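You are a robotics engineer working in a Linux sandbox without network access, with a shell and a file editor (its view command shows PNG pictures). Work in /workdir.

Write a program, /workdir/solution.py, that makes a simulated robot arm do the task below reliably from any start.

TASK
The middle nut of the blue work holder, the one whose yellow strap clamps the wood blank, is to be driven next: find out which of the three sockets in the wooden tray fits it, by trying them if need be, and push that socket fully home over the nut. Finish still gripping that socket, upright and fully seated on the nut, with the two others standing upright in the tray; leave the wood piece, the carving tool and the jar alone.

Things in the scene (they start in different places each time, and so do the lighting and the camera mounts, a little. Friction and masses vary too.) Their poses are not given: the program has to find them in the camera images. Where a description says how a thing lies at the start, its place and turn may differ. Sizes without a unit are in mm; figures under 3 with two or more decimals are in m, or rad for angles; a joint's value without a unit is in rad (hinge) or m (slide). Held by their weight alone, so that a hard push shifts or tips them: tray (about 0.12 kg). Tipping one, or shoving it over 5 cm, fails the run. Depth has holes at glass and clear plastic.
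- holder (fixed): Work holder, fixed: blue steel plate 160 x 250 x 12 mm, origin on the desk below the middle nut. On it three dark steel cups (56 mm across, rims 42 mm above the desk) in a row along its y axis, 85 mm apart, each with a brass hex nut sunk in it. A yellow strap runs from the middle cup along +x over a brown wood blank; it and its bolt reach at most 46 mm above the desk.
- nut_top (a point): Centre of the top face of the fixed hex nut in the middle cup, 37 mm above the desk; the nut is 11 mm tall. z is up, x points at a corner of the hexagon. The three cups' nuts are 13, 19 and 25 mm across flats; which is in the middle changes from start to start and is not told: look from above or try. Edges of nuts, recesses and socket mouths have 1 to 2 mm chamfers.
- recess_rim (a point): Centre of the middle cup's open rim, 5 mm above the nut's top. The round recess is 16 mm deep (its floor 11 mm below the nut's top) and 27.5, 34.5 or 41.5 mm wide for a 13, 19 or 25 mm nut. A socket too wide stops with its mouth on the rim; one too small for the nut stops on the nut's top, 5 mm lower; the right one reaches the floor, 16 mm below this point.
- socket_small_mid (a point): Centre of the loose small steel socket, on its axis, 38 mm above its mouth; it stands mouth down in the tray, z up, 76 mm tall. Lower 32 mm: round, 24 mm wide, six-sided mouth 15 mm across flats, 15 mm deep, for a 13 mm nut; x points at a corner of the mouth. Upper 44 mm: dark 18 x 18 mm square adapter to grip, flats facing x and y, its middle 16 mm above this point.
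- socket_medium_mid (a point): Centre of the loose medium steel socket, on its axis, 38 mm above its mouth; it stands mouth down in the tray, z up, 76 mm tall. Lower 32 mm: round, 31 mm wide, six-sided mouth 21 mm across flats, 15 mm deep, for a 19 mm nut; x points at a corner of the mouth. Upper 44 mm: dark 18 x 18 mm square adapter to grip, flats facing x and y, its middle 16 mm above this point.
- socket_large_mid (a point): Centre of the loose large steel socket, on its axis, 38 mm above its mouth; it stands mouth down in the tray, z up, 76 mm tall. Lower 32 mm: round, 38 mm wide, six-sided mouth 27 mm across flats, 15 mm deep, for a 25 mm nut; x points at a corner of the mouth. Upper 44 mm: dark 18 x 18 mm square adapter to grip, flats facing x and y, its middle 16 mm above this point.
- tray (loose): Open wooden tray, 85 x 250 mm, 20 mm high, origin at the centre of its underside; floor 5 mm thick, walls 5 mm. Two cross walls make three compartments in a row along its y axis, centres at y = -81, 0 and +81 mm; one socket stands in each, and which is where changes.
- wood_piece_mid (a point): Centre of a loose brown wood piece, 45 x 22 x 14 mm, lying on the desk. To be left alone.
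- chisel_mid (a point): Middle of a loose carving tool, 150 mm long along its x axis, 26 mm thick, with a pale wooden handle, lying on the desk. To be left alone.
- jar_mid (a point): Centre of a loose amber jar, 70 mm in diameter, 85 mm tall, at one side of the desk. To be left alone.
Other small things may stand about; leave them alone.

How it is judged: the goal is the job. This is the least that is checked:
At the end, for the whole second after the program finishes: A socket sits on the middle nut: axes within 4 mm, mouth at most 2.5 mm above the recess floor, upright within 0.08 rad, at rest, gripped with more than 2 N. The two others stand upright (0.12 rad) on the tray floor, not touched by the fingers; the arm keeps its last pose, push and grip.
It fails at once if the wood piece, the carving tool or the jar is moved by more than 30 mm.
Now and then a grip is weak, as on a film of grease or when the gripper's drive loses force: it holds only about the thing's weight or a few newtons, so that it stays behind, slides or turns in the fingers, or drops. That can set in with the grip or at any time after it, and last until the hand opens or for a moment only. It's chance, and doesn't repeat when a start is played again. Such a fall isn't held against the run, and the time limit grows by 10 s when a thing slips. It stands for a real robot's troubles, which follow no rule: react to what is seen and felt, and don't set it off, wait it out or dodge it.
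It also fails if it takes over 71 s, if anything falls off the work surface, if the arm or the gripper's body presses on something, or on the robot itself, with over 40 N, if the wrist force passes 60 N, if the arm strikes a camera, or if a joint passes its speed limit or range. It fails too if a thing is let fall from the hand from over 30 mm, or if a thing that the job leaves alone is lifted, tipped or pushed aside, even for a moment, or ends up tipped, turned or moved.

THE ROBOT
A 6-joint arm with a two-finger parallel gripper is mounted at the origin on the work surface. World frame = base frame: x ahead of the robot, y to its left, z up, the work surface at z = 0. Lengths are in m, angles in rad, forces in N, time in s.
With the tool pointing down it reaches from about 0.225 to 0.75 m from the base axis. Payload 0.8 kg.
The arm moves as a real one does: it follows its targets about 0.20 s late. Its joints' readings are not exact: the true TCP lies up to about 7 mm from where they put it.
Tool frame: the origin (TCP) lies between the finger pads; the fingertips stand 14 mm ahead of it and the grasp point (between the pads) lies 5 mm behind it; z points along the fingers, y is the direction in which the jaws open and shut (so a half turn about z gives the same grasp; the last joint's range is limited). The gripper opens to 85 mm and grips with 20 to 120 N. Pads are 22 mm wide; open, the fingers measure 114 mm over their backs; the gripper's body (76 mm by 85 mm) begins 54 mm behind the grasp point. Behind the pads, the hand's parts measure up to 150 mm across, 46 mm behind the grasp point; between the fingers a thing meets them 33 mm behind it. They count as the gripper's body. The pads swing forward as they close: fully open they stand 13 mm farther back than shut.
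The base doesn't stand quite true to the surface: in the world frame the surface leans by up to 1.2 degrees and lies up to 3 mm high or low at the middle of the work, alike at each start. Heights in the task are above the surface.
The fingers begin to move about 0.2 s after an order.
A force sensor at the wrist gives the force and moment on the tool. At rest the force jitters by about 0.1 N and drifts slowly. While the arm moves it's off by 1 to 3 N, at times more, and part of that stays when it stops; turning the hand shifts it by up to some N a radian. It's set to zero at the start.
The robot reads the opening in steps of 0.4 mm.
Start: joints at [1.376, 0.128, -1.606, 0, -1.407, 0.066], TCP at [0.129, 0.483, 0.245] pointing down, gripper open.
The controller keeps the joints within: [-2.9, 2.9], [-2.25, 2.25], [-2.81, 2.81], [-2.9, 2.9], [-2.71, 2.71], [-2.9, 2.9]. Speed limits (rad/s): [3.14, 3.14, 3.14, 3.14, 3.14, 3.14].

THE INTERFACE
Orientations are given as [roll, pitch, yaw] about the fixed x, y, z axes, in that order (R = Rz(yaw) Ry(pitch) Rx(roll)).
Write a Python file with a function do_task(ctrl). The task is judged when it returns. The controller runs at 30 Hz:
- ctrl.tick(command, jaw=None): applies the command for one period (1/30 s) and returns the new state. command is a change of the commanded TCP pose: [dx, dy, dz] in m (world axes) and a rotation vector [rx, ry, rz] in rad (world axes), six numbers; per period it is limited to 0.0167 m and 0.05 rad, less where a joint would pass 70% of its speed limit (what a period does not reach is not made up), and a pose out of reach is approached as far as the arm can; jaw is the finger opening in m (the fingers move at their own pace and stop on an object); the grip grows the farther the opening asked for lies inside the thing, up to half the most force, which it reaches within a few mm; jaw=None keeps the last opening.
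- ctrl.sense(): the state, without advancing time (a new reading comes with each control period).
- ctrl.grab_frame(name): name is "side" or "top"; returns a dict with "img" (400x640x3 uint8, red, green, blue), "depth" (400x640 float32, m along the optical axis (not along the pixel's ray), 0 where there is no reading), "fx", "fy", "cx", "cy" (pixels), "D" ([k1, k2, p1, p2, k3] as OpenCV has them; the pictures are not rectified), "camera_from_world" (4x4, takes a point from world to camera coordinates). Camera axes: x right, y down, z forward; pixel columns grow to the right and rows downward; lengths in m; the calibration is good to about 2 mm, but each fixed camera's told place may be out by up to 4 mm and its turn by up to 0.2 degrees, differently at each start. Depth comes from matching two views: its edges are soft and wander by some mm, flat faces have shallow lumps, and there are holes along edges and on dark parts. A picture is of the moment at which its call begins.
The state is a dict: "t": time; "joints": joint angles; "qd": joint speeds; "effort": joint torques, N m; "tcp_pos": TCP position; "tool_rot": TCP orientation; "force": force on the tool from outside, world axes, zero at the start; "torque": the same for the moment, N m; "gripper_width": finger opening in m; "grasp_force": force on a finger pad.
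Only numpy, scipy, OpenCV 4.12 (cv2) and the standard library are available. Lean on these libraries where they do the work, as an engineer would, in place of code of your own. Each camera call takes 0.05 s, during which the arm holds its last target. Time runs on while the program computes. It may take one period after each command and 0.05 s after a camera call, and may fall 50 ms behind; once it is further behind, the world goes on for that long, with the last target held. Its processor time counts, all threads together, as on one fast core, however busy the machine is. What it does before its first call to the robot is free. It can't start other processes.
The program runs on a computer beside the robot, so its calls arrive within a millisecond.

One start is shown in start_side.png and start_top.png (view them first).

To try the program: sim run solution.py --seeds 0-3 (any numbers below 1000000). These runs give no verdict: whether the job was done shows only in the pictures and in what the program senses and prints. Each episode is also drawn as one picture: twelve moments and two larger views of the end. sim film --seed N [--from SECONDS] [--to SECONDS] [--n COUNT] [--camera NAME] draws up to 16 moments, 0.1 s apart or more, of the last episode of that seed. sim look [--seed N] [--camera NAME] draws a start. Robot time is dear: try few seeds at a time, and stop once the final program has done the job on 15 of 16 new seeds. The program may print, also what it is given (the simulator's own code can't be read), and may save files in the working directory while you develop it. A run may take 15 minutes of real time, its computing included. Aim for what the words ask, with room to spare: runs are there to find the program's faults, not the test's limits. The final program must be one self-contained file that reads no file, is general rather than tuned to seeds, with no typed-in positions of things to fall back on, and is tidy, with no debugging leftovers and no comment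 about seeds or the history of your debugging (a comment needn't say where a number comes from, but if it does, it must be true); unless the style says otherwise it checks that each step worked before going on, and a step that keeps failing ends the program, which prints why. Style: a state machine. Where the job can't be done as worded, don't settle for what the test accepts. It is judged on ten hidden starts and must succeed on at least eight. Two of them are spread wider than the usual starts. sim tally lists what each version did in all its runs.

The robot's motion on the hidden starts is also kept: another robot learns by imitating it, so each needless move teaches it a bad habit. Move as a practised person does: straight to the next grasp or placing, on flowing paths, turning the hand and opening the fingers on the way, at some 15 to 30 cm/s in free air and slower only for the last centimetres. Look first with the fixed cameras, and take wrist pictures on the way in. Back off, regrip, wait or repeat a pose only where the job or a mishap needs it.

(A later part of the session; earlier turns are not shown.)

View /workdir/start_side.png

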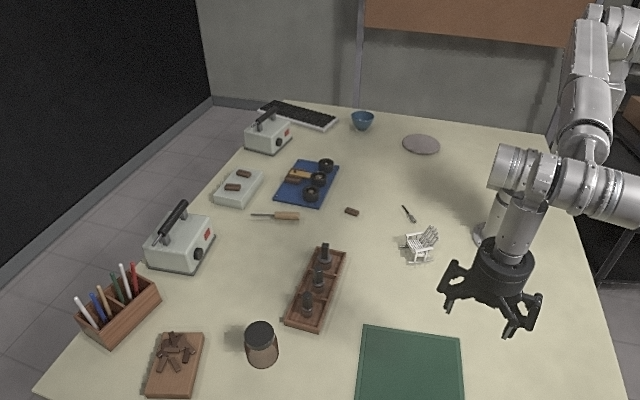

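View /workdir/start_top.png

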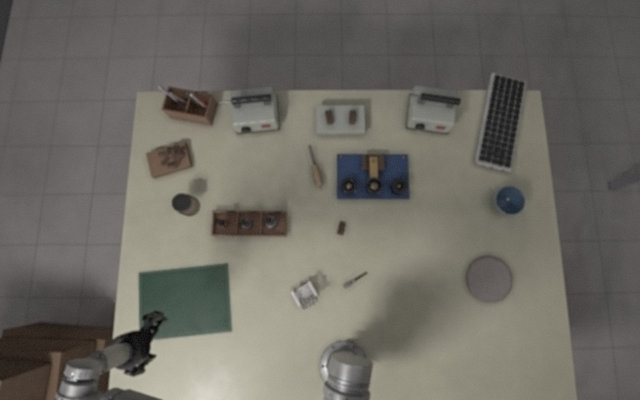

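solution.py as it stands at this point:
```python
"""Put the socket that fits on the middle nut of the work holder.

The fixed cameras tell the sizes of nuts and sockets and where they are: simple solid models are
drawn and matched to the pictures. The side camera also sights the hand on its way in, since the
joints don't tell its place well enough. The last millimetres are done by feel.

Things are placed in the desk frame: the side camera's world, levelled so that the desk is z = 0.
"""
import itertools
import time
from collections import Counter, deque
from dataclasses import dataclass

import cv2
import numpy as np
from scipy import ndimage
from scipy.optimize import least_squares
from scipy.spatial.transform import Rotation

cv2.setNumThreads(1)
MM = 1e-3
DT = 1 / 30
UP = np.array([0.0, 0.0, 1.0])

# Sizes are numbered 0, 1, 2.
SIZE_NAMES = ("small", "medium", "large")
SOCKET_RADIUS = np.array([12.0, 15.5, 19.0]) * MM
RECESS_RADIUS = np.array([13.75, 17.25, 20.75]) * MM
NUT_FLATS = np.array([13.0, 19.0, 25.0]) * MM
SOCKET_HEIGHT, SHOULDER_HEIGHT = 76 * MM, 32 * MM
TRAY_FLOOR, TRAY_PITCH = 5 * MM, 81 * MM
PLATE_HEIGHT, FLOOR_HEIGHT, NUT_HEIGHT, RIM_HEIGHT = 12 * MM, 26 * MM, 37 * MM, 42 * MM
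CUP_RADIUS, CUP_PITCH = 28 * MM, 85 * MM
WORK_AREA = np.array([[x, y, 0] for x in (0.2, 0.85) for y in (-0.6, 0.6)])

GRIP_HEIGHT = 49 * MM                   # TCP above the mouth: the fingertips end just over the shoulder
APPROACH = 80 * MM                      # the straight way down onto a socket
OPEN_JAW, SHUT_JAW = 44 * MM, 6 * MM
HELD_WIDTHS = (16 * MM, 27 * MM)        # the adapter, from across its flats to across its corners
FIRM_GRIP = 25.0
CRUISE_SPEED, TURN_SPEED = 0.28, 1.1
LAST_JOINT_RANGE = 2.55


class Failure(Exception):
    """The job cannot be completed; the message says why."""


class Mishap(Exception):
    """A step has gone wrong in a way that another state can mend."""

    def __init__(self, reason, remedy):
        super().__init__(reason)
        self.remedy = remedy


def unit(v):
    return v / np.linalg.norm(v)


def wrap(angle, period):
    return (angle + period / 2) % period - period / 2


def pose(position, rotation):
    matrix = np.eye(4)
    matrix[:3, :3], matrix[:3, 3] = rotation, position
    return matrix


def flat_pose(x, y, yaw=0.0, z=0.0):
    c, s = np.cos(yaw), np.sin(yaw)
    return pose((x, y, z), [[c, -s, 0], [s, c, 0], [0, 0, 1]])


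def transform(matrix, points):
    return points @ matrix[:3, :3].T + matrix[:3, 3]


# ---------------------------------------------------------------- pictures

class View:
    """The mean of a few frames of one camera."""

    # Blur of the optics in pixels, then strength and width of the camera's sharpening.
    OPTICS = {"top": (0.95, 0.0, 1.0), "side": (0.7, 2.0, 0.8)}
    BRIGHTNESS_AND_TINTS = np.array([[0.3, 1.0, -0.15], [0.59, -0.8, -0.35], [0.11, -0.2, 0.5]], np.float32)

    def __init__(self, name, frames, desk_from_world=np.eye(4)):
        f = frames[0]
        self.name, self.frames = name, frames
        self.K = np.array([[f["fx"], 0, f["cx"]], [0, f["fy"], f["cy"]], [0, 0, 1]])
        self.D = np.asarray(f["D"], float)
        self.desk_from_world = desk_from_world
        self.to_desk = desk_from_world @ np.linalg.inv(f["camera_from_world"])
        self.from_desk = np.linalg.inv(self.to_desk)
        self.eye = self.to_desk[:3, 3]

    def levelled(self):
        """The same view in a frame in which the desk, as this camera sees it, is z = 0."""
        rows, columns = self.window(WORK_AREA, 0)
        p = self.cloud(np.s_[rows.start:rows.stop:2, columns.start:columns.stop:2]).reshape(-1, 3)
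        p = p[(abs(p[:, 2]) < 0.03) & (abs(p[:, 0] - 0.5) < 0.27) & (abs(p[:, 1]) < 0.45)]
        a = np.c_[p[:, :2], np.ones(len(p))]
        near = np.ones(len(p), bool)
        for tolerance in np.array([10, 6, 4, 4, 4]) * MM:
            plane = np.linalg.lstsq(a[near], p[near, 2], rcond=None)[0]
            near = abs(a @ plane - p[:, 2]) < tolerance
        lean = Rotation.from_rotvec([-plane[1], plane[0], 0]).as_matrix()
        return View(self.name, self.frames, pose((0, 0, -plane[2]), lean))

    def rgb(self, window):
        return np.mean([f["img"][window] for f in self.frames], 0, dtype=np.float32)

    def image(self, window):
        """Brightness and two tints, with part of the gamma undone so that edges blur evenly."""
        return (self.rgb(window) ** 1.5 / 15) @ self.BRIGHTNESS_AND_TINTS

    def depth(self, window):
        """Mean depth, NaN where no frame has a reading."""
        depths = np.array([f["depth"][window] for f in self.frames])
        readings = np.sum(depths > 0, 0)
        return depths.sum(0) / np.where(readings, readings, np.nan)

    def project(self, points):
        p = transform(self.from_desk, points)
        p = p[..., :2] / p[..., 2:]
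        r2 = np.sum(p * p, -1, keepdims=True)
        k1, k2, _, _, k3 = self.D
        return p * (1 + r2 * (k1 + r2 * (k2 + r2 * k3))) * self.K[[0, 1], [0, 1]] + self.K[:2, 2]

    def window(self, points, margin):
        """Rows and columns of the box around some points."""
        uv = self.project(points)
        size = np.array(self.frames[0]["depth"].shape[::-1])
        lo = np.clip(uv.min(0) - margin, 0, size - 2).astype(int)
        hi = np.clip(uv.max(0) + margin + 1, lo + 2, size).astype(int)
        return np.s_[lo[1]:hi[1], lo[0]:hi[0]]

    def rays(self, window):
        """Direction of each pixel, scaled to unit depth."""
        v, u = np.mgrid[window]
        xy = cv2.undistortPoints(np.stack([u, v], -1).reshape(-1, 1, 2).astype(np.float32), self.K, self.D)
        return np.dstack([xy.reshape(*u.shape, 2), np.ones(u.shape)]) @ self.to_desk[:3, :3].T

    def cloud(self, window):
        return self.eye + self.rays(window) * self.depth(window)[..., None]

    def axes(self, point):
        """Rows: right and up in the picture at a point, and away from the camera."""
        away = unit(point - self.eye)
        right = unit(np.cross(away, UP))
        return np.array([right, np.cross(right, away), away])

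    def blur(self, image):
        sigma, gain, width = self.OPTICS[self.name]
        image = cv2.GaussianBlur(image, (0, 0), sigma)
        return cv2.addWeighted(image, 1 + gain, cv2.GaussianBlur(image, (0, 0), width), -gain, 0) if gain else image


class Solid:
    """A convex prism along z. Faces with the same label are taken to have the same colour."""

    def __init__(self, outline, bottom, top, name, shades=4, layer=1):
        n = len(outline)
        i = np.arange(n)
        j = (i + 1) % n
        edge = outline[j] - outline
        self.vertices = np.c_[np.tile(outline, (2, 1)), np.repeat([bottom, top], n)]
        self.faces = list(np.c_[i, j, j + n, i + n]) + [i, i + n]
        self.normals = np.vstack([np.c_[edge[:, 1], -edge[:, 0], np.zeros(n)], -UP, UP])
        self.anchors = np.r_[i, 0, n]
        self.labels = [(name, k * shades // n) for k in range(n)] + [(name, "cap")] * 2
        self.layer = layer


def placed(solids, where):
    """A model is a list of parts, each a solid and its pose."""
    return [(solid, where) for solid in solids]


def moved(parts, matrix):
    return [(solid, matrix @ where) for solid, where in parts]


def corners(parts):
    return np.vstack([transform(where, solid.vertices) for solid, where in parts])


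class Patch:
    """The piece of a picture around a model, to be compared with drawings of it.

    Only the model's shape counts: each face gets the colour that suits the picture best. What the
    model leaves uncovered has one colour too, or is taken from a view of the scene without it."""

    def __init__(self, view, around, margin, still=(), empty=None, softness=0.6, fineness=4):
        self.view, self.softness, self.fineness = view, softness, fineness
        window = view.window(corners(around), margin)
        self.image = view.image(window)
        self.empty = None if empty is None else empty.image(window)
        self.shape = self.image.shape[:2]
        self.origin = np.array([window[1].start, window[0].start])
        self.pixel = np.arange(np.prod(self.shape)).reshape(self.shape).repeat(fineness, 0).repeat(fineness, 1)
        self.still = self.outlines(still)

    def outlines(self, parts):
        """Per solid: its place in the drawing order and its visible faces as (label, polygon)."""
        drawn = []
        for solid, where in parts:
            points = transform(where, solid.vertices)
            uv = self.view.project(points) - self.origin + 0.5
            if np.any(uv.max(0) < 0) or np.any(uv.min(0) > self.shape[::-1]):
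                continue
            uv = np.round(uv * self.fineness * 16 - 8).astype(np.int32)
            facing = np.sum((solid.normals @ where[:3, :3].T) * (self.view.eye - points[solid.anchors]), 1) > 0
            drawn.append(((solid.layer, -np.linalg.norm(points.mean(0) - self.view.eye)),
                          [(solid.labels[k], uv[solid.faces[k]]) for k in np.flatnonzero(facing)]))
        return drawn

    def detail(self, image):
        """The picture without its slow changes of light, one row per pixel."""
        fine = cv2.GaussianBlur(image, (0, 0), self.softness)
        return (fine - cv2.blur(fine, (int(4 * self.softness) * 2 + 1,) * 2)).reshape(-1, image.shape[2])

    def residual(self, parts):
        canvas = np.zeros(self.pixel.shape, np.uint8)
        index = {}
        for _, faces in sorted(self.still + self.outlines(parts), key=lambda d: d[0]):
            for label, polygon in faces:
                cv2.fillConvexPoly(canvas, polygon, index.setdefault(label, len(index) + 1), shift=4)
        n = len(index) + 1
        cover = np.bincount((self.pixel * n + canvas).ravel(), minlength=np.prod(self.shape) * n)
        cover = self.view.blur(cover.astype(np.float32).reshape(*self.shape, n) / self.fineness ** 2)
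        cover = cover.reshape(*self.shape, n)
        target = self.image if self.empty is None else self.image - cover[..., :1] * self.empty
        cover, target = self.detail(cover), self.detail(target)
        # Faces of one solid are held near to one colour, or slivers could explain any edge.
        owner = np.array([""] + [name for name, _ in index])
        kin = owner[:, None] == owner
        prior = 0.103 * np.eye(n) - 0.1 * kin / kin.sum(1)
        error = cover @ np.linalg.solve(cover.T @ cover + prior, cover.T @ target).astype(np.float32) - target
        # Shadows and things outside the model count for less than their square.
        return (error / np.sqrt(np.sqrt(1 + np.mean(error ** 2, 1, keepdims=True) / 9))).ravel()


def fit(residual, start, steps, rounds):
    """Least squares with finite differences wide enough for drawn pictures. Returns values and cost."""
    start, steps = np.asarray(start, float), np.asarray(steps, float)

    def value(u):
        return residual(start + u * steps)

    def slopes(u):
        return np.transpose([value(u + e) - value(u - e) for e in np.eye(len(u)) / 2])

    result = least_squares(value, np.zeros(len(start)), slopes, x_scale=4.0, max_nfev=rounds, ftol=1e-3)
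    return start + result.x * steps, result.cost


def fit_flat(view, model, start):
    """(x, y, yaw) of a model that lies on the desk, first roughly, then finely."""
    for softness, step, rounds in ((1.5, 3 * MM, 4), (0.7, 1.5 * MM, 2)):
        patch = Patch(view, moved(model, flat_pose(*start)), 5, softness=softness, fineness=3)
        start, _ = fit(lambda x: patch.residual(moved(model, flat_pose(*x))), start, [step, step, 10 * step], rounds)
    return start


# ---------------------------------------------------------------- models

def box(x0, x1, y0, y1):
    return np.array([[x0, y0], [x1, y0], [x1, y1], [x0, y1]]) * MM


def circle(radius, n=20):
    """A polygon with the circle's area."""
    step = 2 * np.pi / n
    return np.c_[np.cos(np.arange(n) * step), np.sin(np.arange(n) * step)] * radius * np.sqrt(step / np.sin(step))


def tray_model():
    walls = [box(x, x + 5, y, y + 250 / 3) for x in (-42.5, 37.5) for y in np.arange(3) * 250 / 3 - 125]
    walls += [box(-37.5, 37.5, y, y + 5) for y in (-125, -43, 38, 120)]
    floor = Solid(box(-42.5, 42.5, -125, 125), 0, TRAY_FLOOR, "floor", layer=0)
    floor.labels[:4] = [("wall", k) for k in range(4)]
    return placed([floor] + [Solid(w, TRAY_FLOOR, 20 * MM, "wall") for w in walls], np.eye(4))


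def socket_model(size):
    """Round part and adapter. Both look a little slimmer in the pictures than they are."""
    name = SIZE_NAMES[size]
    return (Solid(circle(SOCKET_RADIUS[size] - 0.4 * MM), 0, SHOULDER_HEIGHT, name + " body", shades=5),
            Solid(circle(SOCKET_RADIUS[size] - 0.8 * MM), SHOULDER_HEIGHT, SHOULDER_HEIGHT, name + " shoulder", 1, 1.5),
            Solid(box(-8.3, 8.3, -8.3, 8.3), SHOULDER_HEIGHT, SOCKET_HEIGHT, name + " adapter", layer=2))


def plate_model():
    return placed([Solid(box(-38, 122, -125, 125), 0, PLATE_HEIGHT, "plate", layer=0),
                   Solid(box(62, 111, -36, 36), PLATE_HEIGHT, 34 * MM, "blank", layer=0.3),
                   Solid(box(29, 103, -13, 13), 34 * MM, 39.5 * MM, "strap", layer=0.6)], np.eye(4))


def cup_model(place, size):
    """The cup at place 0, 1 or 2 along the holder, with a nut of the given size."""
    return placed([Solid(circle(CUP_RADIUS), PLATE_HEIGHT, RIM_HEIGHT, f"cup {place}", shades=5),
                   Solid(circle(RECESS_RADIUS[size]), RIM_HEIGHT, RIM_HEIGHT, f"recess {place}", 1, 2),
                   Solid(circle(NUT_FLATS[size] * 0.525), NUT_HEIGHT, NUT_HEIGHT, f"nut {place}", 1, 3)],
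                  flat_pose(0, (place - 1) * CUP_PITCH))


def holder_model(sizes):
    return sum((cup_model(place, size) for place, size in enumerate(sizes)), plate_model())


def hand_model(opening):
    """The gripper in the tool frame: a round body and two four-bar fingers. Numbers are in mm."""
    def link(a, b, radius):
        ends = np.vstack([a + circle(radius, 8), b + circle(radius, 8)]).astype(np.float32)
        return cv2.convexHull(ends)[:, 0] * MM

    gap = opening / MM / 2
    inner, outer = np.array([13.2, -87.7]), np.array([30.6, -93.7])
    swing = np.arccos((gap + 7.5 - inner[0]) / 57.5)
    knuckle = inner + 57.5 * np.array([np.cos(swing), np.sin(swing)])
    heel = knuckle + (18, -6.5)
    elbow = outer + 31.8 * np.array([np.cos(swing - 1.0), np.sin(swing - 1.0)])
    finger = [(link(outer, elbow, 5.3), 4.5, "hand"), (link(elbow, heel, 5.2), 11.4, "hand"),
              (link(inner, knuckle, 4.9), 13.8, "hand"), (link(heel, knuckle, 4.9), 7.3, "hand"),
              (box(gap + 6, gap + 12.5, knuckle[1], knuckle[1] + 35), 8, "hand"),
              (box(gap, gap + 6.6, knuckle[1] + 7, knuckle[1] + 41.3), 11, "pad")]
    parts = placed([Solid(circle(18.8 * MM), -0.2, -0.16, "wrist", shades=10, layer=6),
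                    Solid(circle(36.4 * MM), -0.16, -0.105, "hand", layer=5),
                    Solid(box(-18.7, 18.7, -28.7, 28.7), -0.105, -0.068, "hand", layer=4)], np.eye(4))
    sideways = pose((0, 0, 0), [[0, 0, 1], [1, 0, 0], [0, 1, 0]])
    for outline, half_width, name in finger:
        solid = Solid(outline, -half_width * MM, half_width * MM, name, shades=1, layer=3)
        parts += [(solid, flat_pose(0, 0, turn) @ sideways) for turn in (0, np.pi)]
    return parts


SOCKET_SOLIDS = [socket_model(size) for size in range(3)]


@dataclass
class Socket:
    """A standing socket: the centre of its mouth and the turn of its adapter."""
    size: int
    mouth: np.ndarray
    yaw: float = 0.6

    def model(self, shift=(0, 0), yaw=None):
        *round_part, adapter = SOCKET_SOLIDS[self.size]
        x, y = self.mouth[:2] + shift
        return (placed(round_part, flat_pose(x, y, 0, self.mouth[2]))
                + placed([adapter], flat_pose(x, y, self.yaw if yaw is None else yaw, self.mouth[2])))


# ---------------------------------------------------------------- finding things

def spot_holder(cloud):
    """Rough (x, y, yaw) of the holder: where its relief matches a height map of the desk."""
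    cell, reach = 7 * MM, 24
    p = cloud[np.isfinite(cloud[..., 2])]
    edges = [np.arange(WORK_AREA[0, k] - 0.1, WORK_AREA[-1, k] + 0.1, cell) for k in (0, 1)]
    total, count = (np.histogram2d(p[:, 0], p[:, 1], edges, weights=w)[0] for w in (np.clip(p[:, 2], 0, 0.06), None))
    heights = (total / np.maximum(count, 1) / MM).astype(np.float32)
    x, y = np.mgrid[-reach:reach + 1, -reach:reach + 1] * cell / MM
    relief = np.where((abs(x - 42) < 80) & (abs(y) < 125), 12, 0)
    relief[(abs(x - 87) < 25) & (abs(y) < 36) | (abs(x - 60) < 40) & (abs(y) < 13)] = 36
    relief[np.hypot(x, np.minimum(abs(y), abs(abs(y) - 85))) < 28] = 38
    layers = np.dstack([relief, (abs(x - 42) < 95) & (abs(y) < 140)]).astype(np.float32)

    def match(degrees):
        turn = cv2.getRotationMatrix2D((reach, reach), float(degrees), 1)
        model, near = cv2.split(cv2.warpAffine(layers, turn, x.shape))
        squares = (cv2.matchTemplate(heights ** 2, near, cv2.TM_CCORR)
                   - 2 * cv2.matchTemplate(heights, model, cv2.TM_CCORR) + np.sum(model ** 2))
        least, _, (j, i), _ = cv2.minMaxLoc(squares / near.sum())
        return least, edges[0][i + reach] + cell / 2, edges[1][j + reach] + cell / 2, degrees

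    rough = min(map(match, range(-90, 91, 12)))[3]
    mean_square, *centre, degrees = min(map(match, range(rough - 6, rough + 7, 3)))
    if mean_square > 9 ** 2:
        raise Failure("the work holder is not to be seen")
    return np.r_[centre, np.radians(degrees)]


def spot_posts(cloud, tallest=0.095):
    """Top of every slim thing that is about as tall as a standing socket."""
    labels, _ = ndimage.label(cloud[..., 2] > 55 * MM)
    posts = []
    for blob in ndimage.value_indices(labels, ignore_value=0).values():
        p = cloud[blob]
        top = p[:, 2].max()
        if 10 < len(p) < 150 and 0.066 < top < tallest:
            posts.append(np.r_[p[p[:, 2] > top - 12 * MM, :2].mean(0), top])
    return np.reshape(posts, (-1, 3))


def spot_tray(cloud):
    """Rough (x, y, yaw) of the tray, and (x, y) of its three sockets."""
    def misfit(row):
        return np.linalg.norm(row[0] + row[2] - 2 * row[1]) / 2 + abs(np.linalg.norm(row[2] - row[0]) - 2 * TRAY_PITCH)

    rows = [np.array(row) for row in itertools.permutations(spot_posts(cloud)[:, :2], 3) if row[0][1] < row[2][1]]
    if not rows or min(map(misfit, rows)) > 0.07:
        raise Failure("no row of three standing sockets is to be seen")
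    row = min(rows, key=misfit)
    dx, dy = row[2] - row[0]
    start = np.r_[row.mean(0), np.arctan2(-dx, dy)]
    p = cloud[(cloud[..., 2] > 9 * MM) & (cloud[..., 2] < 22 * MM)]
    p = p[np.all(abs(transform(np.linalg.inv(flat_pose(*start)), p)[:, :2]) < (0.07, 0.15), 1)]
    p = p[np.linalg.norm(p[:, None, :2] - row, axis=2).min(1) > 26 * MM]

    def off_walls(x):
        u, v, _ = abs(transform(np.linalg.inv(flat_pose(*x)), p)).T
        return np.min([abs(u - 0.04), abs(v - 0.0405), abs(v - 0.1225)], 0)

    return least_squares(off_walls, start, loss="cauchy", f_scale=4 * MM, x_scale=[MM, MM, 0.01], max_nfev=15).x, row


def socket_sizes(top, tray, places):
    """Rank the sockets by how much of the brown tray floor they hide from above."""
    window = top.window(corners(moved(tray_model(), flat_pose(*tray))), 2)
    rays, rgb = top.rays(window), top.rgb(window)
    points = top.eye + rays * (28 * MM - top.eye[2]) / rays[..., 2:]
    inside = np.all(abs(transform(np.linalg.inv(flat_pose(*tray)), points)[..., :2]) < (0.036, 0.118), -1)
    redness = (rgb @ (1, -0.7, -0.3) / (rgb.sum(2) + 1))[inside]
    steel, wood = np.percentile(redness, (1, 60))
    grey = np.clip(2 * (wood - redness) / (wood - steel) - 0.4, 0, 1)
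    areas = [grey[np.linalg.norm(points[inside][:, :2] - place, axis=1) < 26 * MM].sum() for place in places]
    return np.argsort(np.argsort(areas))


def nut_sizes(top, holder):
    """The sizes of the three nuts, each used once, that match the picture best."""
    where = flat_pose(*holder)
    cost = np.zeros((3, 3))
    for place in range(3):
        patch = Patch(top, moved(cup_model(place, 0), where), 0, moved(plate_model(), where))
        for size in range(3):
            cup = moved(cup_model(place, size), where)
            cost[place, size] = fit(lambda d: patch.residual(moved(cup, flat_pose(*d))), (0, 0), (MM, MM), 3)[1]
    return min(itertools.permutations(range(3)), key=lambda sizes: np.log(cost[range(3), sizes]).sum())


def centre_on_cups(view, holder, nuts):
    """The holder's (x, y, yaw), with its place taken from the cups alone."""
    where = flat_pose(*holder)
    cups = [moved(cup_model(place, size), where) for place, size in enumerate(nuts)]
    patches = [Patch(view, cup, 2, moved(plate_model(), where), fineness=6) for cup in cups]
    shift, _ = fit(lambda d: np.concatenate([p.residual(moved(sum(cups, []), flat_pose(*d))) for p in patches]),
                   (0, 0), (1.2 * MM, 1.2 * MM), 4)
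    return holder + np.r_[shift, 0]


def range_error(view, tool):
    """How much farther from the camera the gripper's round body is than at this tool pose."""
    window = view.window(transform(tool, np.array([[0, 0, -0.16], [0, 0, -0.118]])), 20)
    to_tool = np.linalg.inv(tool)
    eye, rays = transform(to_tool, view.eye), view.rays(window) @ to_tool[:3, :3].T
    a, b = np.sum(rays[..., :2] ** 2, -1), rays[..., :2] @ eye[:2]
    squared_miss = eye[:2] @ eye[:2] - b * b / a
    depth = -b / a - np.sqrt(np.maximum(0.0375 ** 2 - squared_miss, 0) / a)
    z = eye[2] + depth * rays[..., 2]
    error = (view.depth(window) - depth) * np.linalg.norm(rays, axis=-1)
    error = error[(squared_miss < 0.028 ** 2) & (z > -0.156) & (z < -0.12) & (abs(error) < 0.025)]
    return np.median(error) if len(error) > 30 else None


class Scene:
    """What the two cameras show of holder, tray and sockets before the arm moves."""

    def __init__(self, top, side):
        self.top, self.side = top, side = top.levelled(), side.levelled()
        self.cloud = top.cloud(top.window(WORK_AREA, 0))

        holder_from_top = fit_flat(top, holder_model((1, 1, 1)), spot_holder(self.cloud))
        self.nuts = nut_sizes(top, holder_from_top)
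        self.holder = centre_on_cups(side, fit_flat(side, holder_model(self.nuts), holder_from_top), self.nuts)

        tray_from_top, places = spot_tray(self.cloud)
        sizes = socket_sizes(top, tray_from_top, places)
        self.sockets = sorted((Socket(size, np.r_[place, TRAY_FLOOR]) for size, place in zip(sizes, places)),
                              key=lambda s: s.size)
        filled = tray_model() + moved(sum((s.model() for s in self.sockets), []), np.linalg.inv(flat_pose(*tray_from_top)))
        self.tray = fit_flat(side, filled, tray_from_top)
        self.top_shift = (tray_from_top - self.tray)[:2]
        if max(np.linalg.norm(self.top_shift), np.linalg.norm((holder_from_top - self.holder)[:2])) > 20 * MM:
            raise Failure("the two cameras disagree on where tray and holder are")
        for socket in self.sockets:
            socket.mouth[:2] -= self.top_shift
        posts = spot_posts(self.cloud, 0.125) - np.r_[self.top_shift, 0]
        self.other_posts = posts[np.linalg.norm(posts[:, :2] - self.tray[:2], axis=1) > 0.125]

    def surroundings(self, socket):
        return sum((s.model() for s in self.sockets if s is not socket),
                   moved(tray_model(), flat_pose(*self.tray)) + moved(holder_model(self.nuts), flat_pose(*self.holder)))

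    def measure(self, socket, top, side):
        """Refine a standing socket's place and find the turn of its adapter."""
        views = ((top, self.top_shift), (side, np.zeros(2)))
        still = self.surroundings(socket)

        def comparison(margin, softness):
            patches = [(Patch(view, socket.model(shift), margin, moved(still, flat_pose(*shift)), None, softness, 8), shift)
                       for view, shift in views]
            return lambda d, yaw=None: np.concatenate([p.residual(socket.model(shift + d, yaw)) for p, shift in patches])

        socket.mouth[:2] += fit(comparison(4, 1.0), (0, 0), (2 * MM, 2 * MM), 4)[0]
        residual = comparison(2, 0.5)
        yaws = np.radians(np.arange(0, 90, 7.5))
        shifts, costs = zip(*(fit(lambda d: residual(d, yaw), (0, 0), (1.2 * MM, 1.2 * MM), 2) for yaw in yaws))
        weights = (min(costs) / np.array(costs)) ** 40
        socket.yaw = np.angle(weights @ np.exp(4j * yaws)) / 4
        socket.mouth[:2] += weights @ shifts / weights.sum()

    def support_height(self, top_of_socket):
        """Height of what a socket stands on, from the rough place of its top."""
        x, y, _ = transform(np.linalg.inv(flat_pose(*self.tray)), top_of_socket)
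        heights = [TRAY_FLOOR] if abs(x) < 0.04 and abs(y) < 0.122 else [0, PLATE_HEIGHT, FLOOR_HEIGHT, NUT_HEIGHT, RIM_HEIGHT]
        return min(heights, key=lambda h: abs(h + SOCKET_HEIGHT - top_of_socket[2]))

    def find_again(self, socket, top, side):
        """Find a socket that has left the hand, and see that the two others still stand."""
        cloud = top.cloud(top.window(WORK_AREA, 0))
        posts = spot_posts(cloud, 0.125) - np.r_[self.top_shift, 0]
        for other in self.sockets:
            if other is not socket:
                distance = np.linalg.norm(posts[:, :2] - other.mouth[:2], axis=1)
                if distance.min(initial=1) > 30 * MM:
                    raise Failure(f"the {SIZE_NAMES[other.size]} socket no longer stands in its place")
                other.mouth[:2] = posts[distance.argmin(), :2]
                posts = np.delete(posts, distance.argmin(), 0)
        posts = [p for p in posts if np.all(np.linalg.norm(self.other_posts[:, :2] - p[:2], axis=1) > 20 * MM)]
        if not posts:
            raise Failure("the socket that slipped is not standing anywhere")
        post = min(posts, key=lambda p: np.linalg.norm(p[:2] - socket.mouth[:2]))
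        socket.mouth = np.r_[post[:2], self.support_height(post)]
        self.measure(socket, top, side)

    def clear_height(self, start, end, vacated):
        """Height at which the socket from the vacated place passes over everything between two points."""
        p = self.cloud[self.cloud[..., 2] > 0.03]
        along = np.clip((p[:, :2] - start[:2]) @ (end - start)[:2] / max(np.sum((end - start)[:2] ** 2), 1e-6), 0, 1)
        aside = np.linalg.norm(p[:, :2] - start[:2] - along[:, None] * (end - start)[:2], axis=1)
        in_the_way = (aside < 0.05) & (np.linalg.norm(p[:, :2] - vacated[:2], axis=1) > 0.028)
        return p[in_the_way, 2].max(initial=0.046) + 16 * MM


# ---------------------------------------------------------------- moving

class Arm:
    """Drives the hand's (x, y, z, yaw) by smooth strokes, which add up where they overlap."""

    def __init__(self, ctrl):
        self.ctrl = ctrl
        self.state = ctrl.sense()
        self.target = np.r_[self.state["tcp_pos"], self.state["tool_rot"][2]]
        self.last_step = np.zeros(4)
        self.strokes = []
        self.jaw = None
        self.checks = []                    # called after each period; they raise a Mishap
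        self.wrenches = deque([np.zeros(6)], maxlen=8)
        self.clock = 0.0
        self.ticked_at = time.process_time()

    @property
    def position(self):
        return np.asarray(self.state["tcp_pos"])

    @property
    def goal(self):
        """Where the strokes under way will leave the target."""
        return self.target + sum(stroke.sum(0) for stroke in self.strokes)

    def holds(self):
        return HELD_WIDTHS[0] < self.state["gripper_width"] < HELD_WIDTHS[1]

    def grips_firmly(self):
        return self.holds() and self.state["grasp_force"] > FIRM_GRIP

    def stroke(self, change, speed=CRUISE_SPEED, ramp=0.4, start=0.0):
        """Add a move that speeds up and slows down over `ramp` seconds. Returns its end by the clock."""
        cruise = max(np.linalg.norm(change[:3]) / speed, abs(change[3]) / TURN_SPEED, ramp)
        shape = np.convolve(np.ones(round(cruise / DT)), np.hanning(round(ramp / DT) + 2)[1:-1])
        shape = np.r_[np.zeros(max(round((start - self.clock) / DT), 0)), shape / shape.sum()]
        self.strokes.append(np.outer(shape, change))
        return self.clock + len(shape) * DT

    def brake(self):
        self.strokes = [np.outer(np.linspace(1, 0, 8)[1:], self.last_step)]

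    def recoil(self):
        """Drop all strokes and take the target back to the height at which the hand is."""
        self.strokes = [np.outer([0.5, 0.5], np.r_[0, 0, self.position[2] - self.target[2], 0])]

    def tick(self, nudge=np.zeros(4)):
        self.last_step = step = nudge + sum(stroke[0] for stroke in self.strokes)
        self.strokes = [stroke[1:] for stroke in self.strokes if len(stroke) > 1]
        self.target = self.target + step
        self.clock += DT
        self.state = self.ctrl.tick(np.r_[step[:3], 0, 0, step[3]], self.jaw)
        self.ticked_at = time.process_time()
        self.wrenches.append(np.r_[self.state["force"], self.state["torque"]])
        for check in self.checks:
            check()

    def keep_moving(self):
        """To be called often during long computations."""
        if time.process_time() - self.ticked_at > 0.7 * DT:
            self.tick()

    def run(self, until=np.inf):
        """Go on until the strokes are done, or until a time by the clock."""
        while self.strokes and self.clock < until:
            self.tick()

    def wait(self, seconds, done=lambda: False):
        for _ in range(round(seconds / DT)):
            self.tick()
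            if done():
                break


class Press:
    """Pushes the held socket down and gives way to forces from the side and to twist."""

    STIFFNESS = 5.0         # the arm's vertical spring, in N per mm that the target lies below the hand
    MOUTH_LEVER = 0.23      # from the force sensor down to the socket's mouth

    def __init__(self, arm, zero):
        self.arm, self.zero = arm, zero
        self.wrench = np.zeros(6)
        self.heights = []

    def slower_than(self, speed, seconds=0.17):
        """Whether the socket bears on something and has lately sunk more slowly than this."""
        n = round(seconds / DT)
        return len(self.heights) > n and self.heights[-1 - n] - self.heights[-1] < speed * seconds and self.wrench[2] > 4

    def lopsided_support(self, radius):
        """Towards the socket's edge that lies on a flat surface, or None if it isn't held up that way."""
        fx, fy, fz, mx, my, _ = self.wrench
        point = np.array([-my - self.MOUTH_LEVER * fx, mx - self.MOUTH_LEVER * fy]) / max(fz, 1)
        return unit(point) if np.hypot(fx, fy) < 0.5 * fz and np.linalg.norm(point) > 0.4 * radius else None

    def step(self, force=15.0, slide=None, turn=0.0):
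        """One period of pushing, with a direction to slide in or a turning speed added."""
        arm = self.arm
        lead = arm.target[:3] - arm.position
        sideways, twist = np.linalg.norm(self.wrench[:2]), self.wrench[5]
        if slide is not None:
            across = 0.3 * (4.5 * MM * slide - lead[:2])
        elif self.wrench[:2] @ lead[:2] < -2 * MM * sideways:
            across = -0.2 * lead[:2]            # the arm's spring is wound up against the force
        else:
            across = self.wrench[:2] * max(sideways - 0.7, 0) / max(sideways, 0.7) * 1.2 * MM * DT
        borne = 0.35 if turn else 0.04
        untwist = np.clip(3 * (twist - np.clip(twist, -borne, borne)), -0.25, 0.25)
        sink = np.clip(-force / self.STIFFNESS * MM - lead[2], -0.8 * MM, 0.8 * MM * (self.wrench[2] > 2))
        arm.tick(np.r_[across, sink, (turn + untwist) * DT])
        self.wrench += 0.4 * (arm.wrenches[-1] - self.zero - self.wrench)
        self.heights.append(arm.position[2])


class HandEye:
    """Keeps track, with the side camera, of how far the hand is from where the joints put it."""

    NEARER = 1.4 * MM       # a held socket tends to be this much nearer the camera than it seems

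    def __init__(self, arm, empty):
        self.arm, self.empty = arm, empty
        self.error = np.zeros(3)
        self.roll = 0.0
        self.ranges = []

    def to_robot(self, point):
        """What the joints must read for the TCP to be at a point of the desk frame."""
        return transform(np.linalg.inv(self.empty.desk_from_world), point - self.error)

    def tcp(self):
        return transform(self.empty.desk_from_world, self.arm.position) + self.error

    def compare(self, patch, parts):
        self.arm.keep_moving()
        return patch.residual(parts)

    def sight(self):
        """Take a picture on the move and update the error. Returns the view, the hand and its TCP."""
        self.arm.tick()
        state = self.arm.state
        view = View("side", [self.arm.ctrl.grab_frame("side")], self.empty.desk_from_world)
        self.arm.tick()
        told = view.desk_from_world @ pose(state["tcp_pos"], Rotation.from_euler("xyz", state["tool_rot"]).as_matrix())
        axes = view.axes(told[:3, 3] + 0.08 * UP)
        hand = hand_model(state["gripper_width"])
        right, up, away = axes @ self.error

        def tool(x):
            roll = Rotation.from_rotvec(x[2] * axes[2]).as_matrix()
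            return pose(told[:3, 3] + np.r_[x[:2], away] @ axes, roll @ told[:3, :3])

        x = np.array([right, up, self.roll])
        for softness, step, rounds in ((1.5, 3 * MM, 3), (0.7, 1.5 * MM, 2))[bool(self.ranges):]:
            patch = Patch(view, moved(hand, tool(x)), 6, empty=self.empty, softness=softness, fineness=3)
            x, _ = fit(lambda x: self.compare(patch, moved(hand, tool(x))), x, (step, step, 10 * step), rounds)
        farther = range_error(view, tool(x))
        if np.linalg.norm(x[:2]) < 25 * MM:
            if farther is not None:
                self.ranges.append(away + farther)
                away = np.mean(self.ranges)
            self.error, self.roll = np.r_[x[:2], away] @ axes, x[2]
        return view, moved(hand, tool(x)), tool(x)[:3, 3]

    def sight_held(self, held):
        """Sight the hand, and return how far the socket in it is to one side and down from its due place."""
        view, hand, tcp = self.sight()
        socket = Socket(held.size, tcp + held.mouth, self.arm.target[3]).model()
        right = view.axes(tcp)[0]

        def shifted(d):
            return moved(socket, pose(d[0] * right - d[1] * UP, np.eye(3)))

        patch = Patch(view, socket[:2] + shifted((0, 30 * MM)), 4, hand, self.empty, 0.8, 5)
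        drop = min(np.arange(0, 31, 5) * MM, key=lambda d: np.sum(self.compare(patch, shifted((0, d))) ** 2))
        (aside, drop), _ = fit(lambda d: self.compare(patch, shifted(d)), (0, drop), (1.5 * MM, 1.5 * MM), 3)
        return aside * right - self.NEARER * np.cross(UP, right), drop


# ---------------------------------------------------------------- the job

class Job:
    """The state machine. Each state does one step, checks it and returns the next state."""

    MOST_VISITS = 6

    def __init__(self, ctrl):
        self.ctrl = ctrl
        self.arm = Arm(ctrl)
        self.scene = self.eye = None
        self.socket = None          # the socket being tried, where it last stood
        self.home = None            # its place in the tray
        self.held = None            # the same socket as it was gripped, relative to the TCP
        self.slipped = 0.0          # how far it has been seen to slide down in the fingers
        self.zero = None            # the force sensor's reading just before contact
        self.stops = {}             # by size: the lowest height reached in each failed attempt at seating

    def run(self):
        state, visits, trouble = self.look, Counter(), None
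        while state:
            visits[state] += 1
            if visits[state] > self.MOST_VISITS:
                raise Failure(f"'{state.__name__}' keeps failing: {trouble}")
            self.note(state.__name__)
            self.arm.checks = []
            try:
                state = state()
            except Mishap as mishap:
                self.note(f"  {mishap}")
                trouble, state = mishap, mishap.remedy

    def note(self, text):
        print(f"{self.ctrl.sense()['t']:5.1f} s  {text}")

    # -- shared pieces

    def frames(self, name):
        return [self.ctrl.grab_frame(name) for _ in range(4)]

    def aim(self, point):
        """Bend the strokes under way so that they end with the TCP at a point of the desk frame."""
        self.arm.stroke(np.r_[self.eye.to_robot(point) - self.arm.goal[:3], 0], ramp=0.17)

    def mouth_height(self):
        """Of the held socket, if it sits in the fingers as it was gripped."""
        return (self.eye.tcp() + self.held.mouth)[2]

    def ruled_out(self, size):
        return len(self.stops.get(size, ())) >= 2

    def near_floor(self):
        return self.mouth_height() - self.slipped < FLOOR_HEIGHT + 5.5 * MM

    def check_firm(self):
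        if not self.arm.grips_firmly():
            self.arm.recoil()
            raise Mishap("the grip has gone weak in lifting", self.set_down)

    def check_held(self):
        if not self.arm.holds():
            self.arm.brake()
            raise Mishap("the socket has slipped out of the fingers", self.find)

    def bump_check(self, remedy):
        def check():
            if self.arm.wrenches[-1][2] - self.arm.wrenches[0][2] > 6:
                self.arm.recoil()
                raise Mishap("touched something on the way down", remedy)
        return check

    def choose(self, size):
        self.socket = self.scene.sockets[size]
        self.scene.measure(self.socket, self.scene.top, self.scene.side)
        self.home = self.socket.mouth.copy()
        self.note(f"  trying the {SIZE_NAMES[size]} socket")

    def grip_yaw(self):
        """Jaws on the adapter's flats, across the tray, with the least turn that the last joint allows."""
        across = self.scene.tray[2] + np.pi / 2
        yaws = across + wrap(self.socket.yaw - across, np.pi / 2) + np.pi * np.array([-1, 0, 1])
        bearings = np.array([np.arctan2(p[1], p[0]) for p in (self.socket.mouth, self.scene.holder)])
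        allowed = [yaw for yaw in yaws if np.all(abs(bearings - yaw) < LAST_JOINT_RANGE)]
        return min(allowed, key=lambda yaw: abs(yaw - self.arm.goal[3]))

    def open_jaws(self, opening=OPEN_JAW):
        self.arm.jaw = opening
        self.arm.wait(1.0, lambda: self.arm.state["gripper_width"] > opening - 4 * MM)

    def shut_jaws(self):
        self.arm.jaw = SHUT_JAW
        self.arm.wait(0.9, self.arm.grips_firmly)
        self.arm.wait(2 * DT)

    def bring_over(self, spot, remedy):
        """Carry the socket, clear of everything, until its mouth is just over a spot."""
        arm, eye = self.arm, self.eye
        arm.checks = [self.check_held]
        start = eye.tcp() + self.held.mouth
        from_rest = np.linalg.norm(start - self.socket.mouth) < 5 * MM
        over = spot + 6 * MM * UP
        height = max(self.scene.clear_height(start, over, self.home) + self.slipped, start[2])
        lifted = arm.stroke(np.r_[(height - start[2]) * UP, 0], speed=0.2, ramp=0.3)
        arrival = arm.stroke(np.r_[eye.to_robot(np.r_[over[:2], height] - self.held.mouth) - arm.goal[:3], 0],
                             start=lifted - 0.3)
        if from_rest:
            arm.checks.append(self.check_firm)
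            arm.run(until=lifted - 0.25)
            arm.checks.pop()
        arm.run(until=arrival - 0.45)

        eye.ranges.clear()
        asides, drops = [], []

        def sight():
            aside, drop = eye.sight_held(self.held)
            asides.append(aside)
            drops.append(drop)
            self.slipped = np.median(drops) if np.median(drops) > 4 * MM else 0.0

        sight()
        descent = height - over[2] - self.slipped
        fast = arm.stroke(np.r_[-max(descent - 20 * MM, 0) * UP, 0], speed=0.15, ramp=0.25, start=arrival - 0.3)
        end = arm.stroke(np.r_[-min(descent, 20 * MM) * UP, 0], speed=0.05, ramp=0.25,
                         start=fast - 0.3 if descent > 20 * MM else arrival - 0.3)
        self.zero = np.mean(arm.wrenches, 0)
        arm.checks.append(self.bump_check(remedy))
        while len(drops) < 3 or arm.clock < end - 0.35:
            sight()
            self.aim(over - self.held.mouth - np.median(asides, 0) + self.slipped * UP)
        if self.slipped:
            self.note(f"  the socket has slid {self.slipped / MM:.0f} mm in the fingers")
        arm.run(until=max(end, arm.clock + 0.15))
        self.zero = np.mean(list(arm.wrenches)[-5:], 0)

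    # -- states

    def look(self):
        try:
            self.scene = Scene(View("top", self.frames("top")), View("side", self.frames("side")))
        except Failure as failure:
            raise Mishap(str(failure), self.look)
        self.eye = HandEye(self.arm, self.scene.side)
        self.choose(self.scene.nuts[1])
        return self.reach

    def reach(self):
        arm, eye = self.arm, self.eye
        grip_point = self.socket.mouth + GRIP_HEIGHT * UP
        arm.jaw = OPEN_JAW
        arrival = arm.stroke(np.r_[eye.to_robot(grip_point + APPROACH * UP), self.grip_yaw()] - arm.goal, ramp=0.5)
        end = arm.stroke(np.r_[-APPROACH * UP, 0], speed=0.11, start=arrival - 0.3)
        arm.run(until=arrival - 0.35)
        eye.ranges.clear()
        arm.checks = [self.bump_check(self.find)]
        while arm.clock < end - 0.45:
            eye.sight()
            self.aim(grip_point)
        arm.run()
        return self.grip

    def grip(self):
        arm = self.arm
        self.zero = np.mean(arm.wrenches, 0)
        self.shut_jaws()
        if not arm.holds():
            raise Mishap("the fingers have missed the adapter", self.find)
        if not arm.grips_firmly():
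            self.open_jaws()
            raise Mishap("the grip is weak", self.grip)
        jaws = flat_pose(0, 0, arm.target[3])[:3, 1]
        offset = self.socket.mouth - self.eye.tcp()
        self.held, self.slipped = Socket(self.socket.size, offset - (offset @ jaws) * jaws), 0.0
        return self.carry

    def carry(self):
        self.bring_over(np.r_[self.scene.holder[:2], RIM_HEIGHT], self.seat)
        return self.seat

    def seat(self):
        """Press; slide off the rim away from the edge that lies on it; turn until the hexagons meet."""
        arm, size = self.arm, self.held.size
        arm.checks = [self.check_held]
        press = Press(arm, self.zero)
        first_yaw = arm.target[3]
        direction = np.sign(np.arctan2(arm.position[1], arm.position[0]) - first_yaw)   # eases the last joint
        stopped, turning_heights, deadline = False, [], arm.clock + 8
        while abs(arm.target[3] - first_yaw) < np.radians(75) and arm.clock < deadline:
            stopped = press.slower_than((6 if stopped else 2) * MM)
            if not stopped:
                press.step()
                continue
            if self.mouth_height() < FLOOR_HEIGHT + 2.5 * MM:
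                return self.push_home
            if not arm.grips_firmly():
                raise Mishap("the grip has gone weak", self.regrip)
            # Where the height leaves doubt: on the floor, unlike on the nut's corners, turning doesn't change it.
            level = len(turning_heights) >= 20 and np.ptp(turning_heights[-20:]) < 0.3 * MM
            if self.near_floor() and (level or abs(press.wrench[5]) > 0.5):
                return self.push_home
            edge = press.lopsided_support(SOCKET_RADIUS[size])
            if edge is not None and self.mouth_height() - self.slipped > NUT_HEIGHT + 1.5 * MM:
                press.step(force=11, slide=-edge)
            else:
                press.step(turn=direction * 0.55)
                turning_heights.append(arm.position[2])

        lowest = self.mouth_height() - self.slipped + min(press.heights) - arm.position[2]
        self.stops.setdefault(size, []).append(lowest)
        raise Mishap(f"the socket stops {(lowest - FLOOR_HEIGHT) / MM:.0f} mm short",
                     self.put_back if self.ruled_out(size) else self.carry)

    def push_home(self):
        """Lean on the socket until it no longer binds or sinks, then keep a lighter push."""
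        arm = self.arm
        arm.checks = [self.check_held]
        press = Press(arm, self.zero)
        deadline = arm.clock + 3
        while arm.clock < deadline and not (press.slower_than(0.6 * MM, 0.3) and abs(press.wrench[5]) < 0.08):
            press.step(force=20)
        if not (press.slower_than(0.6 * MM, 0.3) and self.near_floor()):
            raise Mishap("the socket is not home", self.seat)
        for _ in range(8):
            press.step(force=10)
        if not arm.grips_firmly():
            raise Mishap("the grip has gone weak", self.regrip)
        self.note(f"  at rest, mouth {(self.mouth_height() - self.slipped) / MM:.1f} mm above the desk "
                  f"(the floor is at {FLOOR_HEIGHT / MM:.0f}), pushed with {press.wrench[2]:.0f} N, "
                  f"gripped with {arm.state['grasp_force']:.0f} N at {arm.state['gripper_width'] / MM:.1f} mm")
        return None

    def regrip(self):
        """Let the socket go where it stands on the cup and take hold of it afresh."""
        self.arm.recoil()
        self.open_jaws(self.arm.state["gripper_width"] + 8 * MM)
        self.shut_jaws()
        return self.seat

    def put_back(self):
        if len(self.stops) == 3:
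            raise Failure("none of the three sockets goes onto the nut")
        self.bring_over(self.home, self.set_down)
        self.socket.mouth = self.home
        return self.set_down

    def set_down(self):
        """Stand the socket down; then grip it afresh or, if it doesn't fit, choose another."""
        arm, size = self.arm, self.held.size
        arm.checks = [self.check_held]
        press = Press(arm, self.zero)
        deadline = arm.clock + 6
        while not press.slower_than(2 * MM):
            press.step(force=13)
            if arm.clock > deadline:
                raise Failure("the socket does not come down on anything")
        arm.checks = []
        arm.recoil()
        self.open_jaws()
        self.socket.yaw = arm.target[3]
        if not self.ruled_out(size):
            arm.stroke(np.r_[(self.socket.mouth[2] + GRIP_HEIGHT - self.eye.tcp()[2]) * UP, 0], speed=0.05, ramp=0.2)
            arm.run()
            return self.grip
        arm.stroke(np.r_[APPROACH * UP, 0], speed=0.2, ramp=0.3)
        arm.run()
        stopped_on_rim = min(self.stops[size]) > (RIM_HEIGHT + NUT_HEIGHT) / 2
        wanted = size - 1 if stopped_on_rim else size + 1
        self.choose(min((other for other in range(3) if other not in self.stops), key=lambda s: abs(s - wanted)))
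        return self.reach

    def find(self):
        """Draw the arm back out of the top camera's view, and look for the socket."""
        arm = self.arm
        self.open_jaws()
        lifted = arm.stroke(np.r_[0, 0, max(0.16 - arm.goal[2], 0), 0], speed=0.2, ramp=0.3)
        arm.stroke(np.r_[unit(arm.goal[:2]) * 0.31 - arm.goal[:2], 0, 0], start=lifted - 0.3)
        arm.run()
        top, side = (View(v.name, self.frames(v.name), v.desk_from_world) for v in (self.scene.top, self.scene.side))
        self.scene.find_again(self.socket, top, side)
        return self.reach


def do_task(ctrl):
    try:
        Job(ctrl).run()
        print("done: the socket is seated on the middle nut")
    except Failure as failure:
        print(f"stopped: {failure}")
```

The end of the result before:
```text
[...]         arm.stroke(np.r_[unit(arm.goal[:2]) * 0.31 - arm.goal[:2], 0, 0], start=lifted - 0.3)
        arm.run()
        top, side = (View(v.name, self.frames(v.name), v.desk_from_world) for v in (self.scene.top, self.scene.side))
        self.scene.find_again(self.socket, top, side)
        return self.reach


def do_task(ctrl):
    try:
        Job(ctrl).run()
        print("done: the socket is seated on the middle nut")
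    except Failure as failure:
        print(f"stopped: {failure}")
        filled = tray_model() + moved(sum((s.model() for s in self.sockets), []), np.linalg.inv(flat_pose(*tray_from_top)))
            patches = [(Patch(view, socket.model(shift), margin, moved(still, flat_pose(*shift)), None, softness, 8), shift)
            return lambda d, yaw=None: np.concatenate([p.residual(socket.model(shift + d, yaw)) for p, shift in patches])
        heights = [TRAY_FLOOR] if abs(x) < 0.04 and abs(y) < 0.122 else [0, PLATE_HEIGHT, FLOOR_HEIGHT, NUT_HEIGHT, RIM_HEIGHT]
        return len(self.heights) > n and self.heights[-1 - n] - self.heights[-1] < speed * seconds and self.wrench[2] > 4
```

```bash
cd /workdir; python3 - <<'E'
s=open('solution.py').read()
def rep(a,b):
    global s
    assert a in s,a
    s=s.replace(a,b)
rep("HELD_WIDTHS = (16 * MM, 27 * MM)        # the adapter, from across its flats to across its corners","HELD_WIDTHS = (12 * MM, 28 * MM)        # the adapter is 18 mm across its flats, 25.5 across its corners")
rep('''        filled = tray_model() + moved(sum((s.model() for s in self.sockets), []), np.linalg.inv(flat_pose(*tray_from_top)))
        self.tray = fit_flat(side, filled, tray_from_top)
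''','''        contents = moved(sum((s.model() for s in self.sockets), []), np.linalg.inv(flat_pose(*tray_from_top)))
        self.tray = fit_flat(side, tray_model() + contents, tray_from_top)
''')
rep('''        views = ((top, self.top_shift), (side, np.zeros(2)))
''','''        views = ((top, self.top_shift), (side, np.zeros(2)))    # each with its shift from the desk frame
''')
rep('''            patches = [(Patch(view, socket.model(shift), margin, moved(still, flat_pose(*shift)), None, softness, 8), shift)
                       for view, shift in views]
            return lambda d, yaw=None: np.concatenate([p.residual(socket.model(shift + d, yaw)) for p, shift in patches])
''','''            patches = [(Patch(view, socket.model(s), margin, moved(still, flat_pose(*s)), None, softness, 8), s)
                       for view, s in views]
            return lambda d, yaw=None: np.concatenate([p.residual(socket.model(s + d, yaw)) for p, s in patches])
''')
rep('''        heights = [TRAY_FLOOR] if abs(x) < 0.04 and abs(y) < 0.122 else [0, PLATE_HEIGHT, FLOOR_HEIGHT, NUT_HEIGHT, RIM_HEIGHT]
''','''        if abs(x) < 0.04 and abs(y) < 0.122:
            return TRAY_FLOOR
        heights = (0, PLATE_HEIGHT, FLOOR_HEIGHT, NUT_HEIGHT, RIM_HEIGHT)
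''')
rep('''        return len(self.heights) > n and self.heights[-1 - n] - self.heights[-1] < speed * seconds and self.wrench[2] > 4
''','''        if len(self.heights) <= n or self.wrench[2] <= 4:
            return False
        return self.heights[-1 - n] - self.heights[-1] < speed * seconds
''')
rep("FIRM_GRIP = 25.0\nCRUISE_SPEED, TURN_SPEED = 0.28, 1.1\nLAST_JOINT_RANGE = 2.55\n","FIRM_GRIP = 25.0                        # N on a pad\nCRUISE_SPEED, TURN_SPEED = 0.28, 1.1    # m/s, rad/s\nLAST_JOINT_RANGE = 2.55                 # rad, with room to spare\n")
open('solution.py','w').write(s)
E
awk 'length>120' solution.py; sim run solution.py --seeds 100-107 | grep -vE "printed| s  (look|reach|grip|carry|seat)$" | sed 's/(forces smoothed.*limit)//'
```

```text
seed 100: ran (12.61 s, 0.91 s of it while the program computed)
  peaks : {'wrist_N': 21.96, 'joint_speed': 0.26}
      1.3 s    trying the medium socket
     10.7 s  push_home
     11.3 s    at rest, mouth 28.0 mm above the desk (the floor is at 26), pushed with 15 N, gripped with 60 N at 17.8 mm
    done: the socket is seated on the middle nut
seed 101: ran (12.59 s, 0.46 s of it while the program computed)
  peaks : {'wrist_N': 19.11, 'joint_speed': 0.18}
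      0.9 s    trying the large socket
     10.7 s  push_home
     11.3 s    at rest, mouth 27.1 mm above the desk (the floor is at 26), pushed with 14 N, gripped with 60 N at 17.5 mm
    done: the socket is seated on the middle nut
seed 102: ran (13.67 s, 0.68 s of it while the program computed)
  peaks : {'wrist_N': 20.98, 'joint_speed': 0.3}
      1.1 s    trying the medium socket
     11.8 s  push_home
     12.4 s    at rest, mouth 25.5 mm above the desk (the floor is at 26), pushed with 16 N, gripped with 57 N at 18.6 mm
    done: the socket is seated on the middle nut
seed 103: ran (12.49 s, 0.82 s of it while the program computed)
  peaks : {'wrist_N': 19.86, 'joint_speed': 0.34}
      1.2 s    trying the medium socket
     10.6 s  push_home
     11.2 s    at rest, mouth 27.4 mm above the desk (the floor is at 26), pushed with 16 N, gripped with 61 N at 17.1 mm
    done: the socket is seated on the middle nut
seed 104: ran (15.01 s, 1.02 s of it while the program computed)
  peaks : {'wrist_N': 19.17, 'joint_speed': 0.29}
      1.4 s    trying the medium socket
     13.1 s  push_home
     13.7 s    at rest, mouth 27.5 mm above the desk (the floor is at 26), pushed with 16 N, gripped with 62 N at 17.5 mm
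    done: the socket is seated on the middle nut
seed 105: ran (13.35 s, 0.97 s of it while the program computed)
  peaks : {'wrist_N': 26.12, 'joint_speed': 0.3}
      1.4 s    trying the large socket
     11.4 s  push_home
     12.1 s    at rest, mouth 26.0 mm above the desk (the floor is at 26), pushed with 16 N, gripped with 62 N at 17.5 mm
    done: the socket is seated on the middle nut
seed 106: ran (12.28 s, 0.73 s of it while the program computed)
  peaks : {'wrist_N': 16.4, 'joint_speed': 0.2}
      1.1 s    trying the small socket
     10.4 s  push_home
     11.0 s    at rest, mouth 26.7 mm above the desk (the floor is at 26), pushed with 11 N, gripped with 61 N at 17.5 mm
    done: the socket is seated on the middle nut
seed 107: ran (68.15 s, 1.2 s of it while the program computed)
  peaks : {'wrist_N': 16.51, 'joint_speed': 0.37}
      1.3 s    trying the medium socket
     10.1 s    the socket has slid 6 mm in the fingers
     14.3 s    the socket stops 10 mm short
     15.8 s    the socket has slid 4 mm in the fingers
     19.7 s    the socket stops 12 mm short
     19.7 s  put_back
     23.0 s    the socket has slid 29 mm in the fingers
     23.2 s  set_down
     28.4 s    trying the large socket
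     40.3 s    the socket stops 16 mm short
     41.7 s    the socket has slid 4 mm in the fingers
     45.6 s    the socket stops 11 mm short
     45.6 s  put_back
     49.1 s  set_down
     51.3 s    trying the small socket
     61.4 s    the socket stops 10 mm short
     66.8 s    the socket stops 11 mm short
     66.8 s  put_back
    stopped: none of the three sockets goes onto the nut
seed 100 drawn, picture: /workdir/pics/film_66_100.png
seed 101 drawn, picture: /workdir/pics/film_66_101.png
seed 102 drawn, picture: /workdir/pics/film_66_102.png
seed 103 drawn, picture: /workdir/pics/film_66_103.png
seed 104 drawn, picture: /workdir/pics/film_66_104.png
seed 105 drawn, picture: /workdir/pics/film_66_105.png
seed 106 drawn, picture: /workdir/pics/film_66_106.png
seed 107 drawn, picture: /workdir/pics/film_66_107.png
8 run
```

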